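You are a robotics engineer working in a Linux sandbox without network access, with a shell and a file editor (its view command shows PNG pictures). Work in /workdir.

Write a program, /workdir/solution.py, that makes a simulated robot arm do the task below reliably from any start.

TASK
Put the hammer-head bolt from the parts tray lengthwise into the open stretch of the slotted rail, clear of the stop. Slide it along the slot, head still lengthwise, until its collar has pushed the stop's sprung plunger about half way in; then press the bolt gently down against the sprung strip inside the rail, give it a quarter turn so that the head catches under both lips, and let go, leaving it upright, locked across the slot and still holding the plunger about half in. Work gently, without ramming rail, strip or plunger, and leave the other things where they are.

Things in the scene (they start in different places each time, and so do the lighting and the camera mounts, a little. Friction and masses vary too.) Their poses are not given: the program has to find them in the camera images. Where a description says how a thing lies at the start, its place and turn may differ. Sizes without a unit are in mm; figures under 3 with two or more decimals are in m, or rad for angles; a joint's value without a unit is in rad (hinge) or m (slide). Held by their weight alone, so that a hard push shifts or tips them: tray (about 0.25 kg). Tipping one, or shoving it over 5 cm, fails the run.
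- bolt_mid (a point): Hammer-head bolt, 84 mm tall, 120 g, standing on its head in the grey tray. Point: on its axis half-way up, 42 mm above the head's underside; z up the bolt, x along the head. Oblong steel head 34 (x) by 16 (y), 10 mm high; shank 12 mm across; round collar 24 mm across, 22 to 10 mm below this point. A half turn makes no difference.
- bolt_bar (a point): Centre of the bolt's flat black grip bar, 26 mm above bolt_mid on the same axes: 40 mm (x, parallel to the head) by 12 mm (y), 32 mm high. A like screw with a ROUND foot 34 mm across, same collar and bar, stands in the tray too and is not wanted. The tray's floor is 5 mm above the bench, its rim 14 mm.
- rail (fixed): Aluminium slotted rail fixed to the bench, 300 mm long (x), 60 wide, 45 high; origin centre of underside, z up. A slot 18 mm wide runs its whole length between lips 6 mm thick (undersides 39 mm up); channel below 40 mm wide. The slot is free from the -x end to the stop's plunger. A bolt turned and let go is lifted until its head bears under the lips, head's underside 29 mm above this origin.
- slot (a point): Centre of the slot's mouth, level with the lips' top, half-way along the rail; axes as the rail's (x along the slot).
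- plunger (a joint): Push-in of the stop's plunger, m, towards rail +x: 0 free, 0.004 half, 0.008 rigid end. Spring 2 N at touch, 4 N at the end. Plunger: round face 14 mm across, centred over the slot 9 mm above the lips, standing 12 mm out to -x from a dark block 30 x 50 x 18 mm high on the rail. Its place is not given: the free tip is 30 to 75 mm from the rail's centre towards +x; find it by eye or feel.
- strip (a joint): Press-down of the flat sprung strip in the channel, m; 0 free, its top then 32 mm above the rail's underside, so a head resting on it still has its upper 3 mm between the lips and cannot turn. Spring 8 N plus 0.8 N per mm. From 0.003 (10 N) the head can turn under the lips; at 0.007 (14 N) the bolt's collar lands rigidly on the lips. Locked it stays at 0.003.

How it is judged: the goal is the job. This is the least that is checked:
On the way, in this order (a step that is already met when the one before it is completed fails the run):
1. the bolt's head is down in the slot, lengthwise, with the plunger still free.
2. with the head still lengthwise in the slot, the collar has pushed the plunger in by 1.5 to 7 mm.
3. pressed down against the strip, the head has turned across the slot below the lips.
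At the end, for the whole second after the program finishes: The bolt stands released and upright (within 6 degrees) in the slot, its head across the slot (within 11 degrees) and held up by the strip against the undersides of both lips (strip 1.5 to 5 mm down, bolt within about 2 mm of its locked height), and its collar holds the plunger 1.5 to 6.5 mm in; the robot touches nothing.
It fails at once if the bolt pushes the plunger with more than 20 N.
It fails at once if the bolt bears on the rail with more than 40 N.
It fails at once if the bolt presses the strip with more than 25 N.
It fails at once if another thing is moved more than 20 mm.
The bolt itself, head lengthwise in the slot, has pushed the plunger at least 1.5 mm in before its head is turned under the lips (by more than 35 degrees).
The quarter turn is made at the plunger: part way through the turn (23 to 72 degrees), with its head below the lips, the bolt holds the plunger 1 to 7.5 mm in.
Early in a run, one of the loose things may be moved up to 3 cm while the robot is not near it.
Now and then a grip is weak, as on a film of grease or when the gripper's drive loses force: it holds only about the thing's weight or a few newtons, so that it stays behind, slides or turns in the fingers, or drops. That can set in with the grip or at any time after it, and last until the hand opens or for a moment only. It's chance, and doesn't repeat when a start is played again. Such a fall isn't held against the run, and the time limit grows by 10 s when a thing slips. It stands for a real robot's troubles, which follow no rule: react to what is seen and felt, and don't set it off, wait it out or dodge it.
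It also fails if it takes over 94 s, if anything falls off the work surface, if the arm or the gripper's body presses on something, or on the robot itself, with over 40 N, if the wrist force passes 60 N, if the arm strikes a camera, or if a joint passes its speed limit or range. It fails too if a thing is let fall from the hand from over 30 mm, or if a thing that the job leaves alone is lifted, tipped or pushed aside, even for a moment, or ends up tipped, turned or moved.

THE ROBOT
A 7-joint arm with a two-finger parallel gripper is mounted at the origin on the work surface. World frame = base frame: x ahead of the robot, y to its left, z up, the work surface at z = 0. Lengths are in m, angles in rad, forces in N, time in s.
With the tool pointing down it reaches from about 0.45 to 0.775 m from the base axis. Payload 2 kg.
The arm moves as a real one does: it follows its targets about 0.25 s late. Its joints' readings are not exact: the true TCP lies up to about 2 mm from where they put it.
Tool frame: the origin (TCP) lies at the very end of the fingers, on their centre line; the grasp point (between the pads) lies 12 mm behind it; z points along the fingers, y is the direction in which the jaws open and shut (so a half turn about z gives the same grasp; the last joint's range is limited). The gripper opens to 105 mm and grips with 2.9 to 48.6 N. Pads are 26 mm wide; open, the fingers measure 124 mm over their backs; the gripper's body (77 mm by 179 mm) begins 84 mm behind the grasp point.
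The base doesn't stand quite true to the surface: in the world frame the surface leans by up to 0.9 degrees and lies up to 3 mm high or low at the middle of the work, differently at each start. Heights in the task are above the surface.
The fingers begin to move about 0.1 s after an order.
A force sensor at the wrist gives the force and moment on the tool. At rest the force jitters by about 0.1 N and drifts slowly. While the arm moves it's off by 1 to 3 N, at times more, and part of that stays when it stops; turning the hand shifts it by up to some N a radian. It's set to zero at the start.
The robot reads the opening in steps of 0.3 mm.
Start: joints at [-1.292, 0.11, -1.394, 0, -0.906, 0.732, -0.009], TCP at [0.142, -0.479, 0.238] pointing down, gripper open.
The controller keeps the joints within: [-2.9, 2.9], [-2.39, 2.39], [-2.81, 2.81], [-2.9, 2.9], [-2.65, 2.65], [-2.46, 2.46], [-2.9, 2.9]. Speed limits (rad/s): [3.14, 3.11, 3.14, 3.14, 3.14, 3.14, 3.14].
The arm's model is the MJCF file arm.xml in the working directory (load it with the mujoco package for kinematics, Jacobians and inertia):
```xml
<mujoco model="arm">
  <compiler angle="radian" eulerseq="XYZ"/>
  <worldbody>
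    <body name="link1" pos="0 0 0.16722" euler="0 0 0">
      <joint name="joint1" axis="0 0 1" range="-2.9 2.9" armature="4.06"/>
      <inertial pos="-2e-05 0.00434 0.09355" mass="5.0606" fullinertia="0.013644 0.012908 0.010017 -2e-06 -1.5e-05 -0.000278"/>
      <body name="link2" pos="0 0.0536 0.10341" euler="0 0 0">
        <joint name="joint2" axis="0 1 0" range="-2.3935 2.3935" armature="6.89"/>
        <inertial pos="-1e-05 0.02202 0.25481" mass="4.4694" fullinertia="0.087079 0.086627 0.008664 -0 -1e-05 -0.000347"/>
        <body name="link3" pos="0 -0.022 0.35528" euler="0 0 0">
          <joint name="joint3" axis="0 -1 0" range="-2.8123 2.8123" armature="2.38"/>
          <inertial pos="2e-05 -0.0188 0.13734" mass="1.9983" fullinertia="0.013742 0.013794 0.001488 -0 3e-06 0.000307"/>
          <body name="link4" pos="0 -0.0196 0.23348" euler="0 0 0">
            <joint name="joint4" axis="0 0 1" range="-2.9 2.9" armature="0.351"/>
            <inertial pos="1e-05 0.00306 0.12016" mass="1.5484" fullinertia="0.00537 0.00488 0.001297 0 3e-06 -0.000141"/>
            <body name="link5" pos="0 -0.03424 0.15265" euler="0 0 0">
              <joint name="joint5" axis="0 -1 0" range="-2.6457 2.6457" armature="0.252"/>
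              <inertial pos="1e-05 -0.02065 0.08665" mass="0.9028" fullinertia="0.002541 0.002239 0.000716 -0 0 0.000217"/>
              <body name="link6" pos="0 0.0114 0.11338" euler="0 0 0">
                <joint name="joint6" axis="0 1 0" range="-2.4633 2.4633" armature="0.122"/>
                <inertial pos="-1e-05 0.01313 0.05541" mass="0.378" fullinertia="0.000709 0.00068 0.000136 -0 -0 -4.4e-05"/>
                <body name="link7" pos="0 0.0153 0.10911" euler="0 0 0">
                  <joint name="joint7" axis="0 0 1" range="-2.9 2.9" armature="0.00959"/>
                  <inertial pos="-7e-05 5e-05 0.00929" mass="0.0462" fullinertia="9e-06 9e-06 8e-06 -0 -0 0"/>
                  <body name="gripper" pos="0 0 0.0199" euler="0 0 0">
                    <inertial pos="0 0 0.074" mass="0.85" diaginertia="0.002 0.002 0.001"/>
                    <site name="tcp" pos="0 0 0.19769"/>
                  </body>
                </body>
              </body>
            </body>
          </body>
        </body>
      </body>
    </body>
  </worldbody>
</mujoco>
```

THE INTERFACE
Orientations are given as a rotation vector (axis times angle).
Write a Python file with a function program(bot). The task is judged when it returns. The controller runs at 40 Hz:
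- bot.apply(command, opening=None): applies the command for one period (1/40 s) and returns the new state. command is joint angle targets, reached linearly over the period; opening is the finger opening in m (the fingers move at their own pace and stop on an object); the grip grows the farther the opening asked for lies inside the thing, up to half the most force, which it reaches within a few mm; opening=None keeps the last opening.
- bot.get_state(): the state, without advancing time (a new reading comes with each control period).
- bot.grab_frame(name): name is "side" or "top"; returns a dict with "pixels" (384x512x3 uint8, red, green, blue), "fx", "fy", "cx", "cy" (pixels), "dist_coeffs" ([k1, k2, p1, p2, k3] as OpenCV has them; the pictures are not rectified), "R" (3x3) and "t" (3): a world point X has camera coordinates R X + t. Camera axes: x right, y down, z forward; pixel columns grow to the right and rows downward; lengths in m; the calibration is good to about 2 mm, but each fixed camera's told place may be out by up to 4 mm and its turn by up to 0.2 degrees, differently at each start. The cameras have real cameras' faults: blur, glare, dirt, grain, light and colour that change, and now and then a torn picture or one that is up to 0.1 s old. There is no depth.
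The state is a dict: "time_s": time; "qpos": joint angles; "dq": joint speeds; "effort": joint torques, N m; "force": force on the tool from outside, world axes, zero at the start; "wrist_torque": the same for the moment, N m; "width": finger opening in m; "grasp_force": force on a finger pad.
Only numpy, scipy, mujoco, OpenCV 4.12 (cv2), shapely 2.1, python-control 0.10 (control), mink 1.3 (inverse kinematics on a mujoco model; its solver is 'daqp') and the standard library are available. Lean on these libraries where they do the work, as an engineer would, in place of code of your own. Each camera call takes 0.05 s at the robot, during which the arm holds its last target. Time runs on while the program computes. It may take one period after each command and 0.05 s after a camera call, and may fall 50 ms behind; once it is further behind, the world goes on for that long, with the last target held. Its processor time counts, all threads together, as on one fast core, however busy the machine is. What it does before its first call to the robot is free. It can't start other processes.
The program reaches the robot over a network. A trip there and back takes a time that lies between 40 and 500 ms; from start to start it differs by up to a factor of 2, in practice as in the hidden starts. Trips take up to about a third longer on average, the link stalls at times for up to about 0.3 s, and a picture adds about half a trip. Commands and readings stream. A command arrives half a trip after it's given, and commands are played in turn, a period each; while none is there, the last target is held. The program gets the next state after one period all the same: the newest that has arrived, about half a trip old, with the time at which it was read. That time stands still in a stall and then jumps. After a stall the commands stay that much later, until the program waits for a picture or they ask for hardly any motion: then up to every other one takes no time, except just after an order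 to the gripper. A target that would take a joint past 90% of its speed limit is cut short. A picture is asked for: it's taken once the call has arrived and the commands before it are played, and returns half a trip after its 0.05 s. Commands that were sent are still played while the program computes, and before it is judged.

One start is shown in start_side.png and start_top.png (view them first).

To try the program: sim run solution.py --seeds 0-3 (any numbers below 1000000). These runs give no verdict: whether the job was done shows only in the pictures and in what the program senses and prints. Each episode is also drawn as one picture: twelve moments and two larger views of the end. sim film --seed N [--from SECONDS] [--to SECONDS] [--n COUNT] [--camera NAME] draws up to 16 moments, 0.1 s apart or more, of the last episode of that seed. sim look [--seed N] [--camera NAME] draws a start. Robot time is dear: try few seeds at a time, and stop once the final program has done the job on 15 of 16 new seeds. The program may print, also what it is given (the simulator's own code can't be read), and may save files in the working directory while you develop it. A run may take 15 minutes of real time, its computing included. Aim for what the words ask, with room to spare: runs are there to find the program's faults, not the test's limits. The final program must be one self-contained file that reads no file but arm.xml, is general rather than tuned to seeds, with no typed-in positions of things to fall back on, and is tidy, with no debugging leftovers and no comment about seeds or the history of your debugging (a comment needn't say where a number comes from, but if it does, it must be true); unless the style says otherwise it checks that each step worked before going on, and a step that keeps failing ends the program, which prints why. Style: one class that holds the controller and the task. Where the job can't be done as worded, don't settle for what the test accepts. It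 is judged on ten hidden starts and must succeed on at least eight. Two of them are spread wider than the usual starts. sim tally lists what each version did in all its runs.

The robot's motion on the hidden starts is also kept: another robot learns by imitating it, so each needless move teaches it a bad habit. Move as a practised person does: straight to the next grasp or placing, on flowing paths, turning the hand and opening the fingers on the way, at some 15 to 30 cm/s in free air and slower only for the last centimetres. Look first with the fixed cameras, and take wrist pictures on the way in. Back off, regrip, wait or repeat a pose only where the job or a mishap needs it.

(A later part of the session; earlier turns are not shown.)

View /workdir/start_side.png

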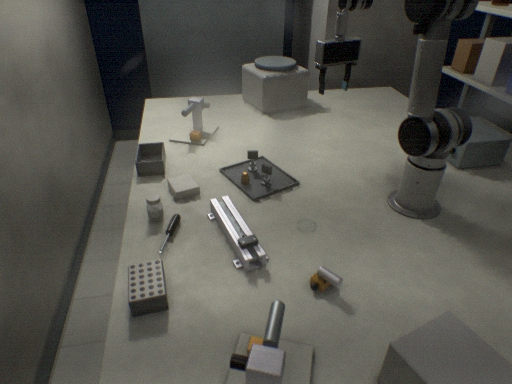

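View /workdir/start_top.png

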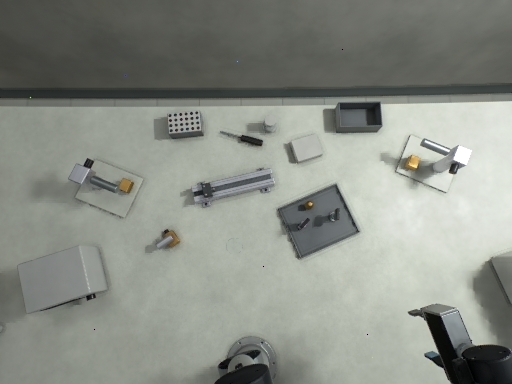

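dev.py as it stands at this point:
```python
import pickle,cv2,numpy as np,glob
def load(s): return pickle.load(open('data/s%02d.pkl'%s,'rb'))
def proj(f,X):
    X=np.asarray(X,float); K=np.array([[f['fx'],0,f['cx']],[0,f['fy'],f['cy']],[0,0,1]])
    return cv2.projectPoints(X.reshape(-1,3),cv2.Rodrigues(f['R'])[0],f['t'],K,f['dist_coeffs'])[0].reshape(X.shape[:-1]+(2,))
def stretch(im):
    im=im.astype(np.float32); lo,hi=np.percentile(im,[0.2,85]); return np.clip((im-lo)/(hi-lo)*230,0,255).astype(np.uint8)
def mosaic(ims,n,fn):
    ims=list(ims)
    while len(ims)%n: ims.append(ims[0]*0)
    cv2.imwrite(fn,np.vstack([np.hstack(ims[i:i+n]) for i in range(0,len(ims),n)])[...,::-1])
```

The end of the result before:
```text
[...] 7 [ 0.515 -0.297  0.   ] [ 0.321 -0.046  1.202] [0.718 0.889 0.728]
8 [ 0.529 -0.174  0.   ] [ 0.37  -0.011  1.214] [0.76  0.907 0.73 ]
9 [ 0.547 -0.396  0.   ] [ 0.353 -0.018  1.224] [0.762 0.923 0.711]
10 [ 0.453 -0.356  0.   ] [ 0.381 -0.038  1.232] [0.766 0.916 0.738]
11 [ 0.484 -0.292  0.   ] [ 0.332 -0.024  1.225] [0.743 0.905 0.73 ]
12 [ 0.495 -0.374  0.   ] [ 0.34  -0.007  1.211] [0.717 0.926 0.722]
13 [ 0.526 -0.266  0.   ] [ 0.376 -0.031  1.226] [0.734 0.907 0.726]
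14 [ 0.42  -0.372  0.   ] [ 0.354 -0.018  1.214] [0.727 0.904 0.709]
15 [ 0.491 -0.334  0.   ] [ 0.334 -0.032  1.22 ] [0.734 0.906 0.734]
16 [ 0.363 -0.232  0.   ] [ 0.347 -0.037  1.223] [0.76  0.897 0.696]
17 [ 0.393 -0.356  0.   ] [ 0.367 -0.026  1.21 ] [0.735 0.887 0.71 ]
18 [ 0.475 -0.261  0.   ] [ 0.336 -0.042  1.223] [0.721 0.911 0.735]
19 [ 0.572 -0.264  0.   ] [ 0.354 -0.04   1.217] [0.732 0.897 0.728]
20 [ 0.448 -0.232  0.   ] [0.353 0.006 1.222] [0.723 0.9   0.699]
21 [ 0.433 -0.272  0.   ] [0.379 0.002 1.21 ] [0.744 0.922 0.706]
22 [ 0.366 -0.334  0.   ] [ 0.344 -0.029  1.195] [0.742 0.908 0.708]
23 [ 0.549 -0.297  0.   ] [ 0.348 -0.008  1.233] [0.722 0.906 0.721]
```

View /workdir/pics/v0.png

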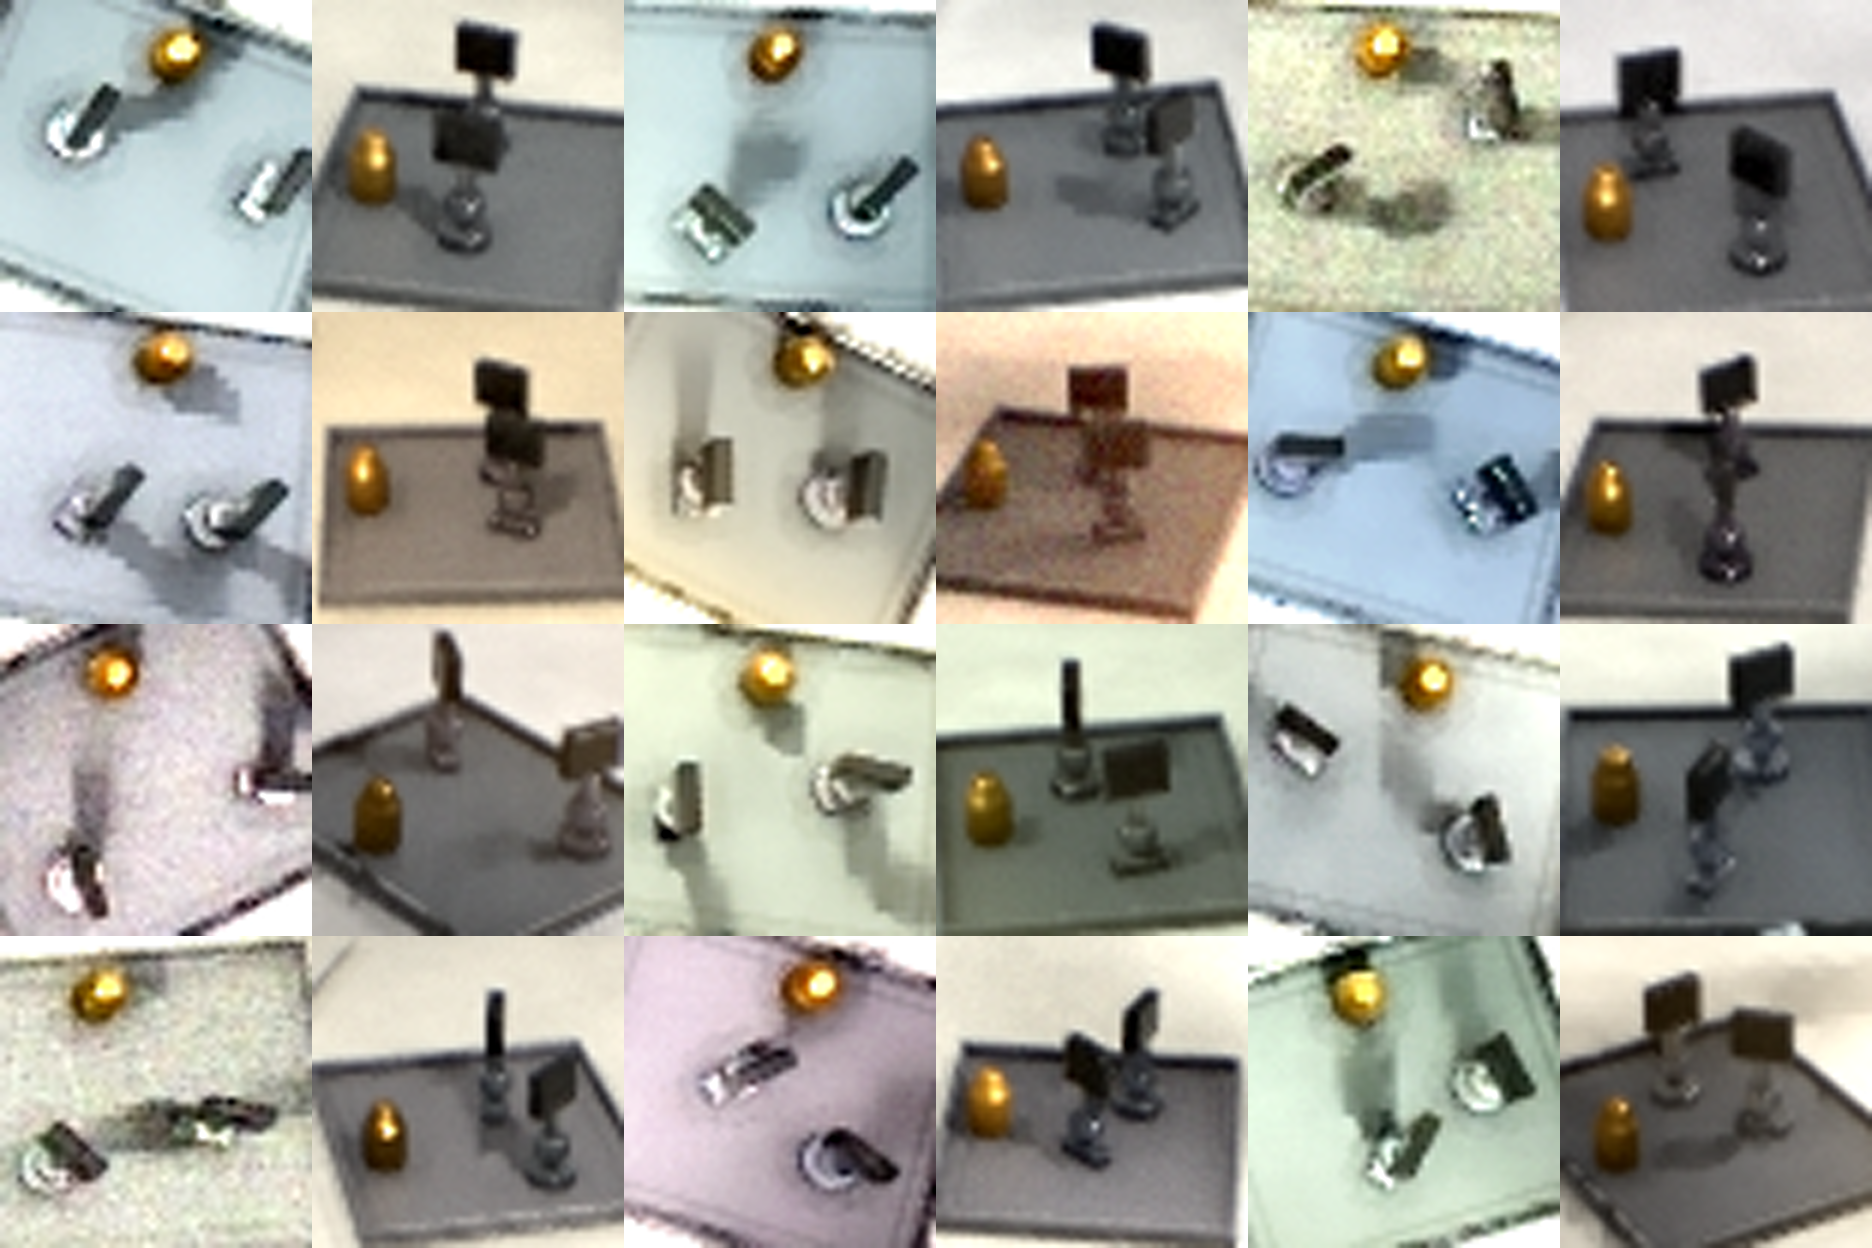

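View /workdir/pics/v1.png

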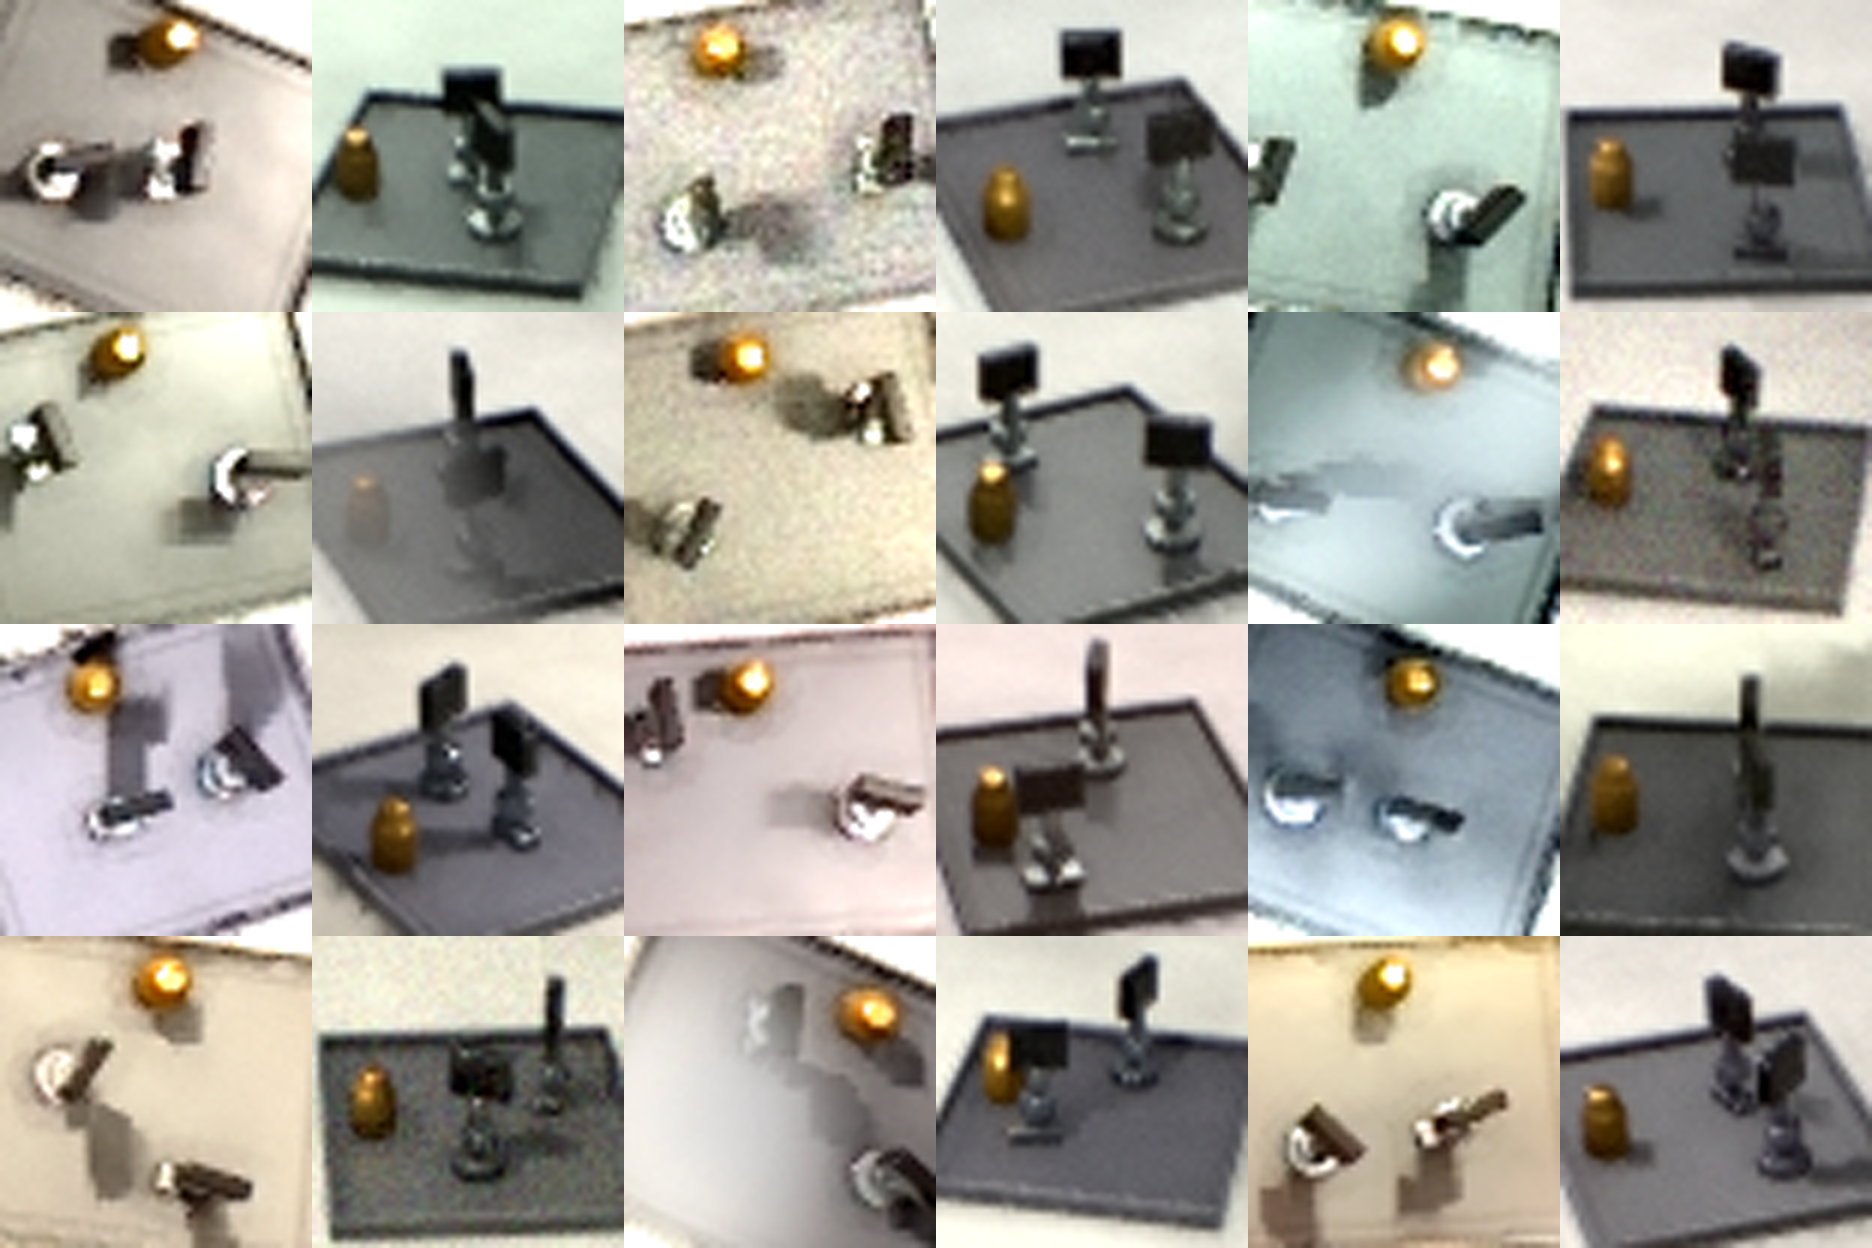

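```bash
cd /workdir; cat > vis.py <<'E'
import numpy as np, cv2
from scipy.spatial.transform import Rotation
cv2.setNumThreads(1)
MM=1e-3
def rot_z(a):
    c,s=np.cos(a),np.sin(a); return np.array([[c,-s,0],[s,c,0],[0,0,1.]])

class View:
    def __init__(self,frames):
        f=frames[0]
        self.R,self.t=np.array(f['R']),np.array(f['t']); self.focal=np.array([f['fx'],f['fy']]); self.centre=np.array([f['cx'],f['cy']]); self.dist=np.array(f['dist_coeffs'])
        self.eye=-self.R.T@self.t
        self.rgb=np.mean([g['pixels'] for g in frames],0).astype(np.float32)
        self.grey=np.log(self.rgb@np.float32([.3,.59,.11])+15)
    def project(self,X):
        c=X@self.R.T+self.t; x,y=c[...,0]/c[...,2],c[...,1]/c[...,2]
        k1,k2,p1,p2,k3=self.dist; r=x*x+y*y; g=1+r*(k1+r*(k2+r*k3))
        return np.stack([x*g+2*p1*x*y+p2*(r+2*x*x),y*g+p1*(r+2*y*y)+2*p2*x*y],-1)*self.focal+self.centre
    def plan(self,img,xs,ys,z):
        X=np.stack(np.broadcast_arrays(xs[:,None],ys[None,:],z),-1)
        return cv2.remap(img,self.project(X).astype(np.float32),None,cv2.INTER_LINEAR,borderMode=cv2.BORDER_REPLICATE)
def bandpass(im,s): return im-cv2.GaussianBlur(im,(0,0),s)
def whiten(im,s,floor):
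    b=bandpass(im,s); return b/np.sqrt(cv2.GaussianBlur(b*b,(0,0),3*s)+floor**2)
def rect(u,v,cu,hu,hv,step): return np.clip((hu-abs(u-cu))/step+.5,0,1)*np.clip((hv-abs(v))/step+.5,0,1)
def search(views,z,pattern,reach,yaws,step=.004):
    xs,ys=np.arange(.2,.9,step),np.arange(-.65,.55,step)
    im=sum(whiten(v.plan(v.grey,xs,ys,z),3,.03) for v in views)
    n=int(reach/step); a,b=np.mgrid[-n:n+1,-n:n+1]*step
    best=[]
    for yaw in yaws:
        c,s=np.cos(yaw),np.sin(yaw)
        k=bandpass(pattern(a*c+b*s,b*c-a*s,step).astype(np.float32),3); k/=np.linalg.norm(k)
        sc=cv2.filter2D(im,-1,k,borderType=cv2.BORDER_CONSTANT)
        i,j=np.unravel_index(sc.argmax(),sc.shape); best.append((sc[i,j],xs[i],ys[j],yaw))
    return sorted(best)[::-1]
def rail_pat(u,v,s): return .4*rect(u,v,0,.15,.03,s)-1.1*rect(u,v,0,.15,.009,s)-.3*rect(u,v,0,.15,.038,s)+.3*rect(u,v,0,.15,.03,s)
def tray_pat(u,v,s): return -rect(u,v,0,.118,.098,s)
E
cat > t1.py <<'E'
from dev import *; from vis import *; import time
ims=[];tr=[];out={}
for s in range(24):
    fr=load(s); V=[View(fr[0::2]),View(fr[1::2])]
    t=time.time()
    r=search(V,.045,rail_pat,.17,np.radians(np.arange(0,180,3)))
    q=search(V,.012,tray_pat,.17,np.radians(np.arange(0,180,4)))
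    print(s,np.round(r[0],3),round(r[8][0],1),np.round(q[0],3),round(time.time()-t,2))
    out[s]=(r[0],q[0])
    for (sc,x,y,a),z,L,hu,hv in ((r[0],.045,ims,.19,.06),(q[0],.014,tr,.14,.12)):
      for v in V:
        u,w=np.meshgrid(np.arange(-hu,hu,.001),np.arange(-hv,hv,.001))
        X=np.stack([u,w,u*0],-1)@rot_z(a).T+[x,y,z]
        L.append(stretch(cv2.remap(v.rgb,v.project(X).astype(np.float32),None,cv2.INTER_CUBIC)))
mosaic(ims,4,'pics/v0.png');mosaic(tr,6,'pics/v1.png');pickle.dump(out,open('coarse.pkl','wb'))
E
python t1.py
```

View /workdir/pics/v0.png

View /workdir/pics/v1.png

```text
0 [48.719  0.564  0.198  1.309] 19.6 [60.942  0.46  -0.238  1.187] 0.27
1 [35.404  0.656  0.146  1.78 ] 20.8 [60.813  0.588 -0.278  1.466] 0.27
2 [32.218  0.592  0.186  1.361] 16.3 [63.56   0.52  -0.198  1.536] 0.27
3 [43.792  0.556  0.154  1.623] 21.6 [59.464  0.512 -0.398  1.466] 0.27
4 [47.707  0.684  0.054  1.361] 26.2 [56.609  0.48  -0.398  1.117] 0.26
5 [46.183  0.668  0.15   1.466] 24.4 [72.367  0.544 -0.322  1.257] 0.26
6 [4.6215e+01 6.7200e-01 1.8000e-02 1.5180e+00] 21.1 [39.999  0.404 -0.218  2.094] 0.28
7 [49.166  0.584  0.142  1.414] 17.6 [62.478  0.52  -0.286  1.466] 0.28
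8 [59.432  0.532  0.146  1.728] 22.5 [57.942  0.528 -0.17   1.396] 0.27
9 [35.609  0.664  0.086  1.728] 17.5 [57.419  0.544 -0.386  1.606] 0.27
10 [50.198  0.596  0.13   1.414] 24.2 [60.504  0.456 -0.346  1.326] 0.27
11 [33.527  0.592  0.074  1.309] 21.4 [40.495  0.488 -0.286  1.885] 0.25
12 [57.494  0.44   0.07   1.414] 18.9 [33.417  0.496 -0.338  2.723] 0.27
13 [31.934  0.604  0.158  1.466] 16.3 [58.406  0.528 -0.262  1.745] 0.27
14 [27.409  0.516 -0.334  1.361] 18.5 [53.259  0.424 -0.362  1.396] 0.26
15 [43.328  0.644  0.09   1.361] 18.1 [43.152  0.496 -0.326  1.815] 0.26
16 [ 4.6973e+01  6.1600e-01 -2.2000e-02  1.5180e+00] 22.1 [35.954  0.376 -0.194  0.14 ] 0.27
17 [41.924  0.56   0.134  1.518] 25.3 [59.789  0.396 -0.35   1.187] 0.27
18 [44.977  0.536  0.126  1.361] 23.6 [50.038  0.476 -0.254  1.885] 0.26
19 [5.868e+01 4.760e-01 4.200e-02 1.361e+00] 18.1 [52.299  0.572 -0.258  1.676] 0.26
20 [54.215  0.544  0.138  1.571] 21.9 [61.668  0.444 -0.218  1.187] 0.27
21 [41.553  0.528 -0.238  1.414] 17.9 [49.432  0.432 -0.27   1.396] 0.28
22 [45.226  0.54   0.086  1.623] 23.9 [56.777  0.36  -0.346  1.117] 0.27
23 [57.987  0.508  0.238  1.361] 19.8 [35.554  0.54  -0.318  0.07 ] 0.3
```

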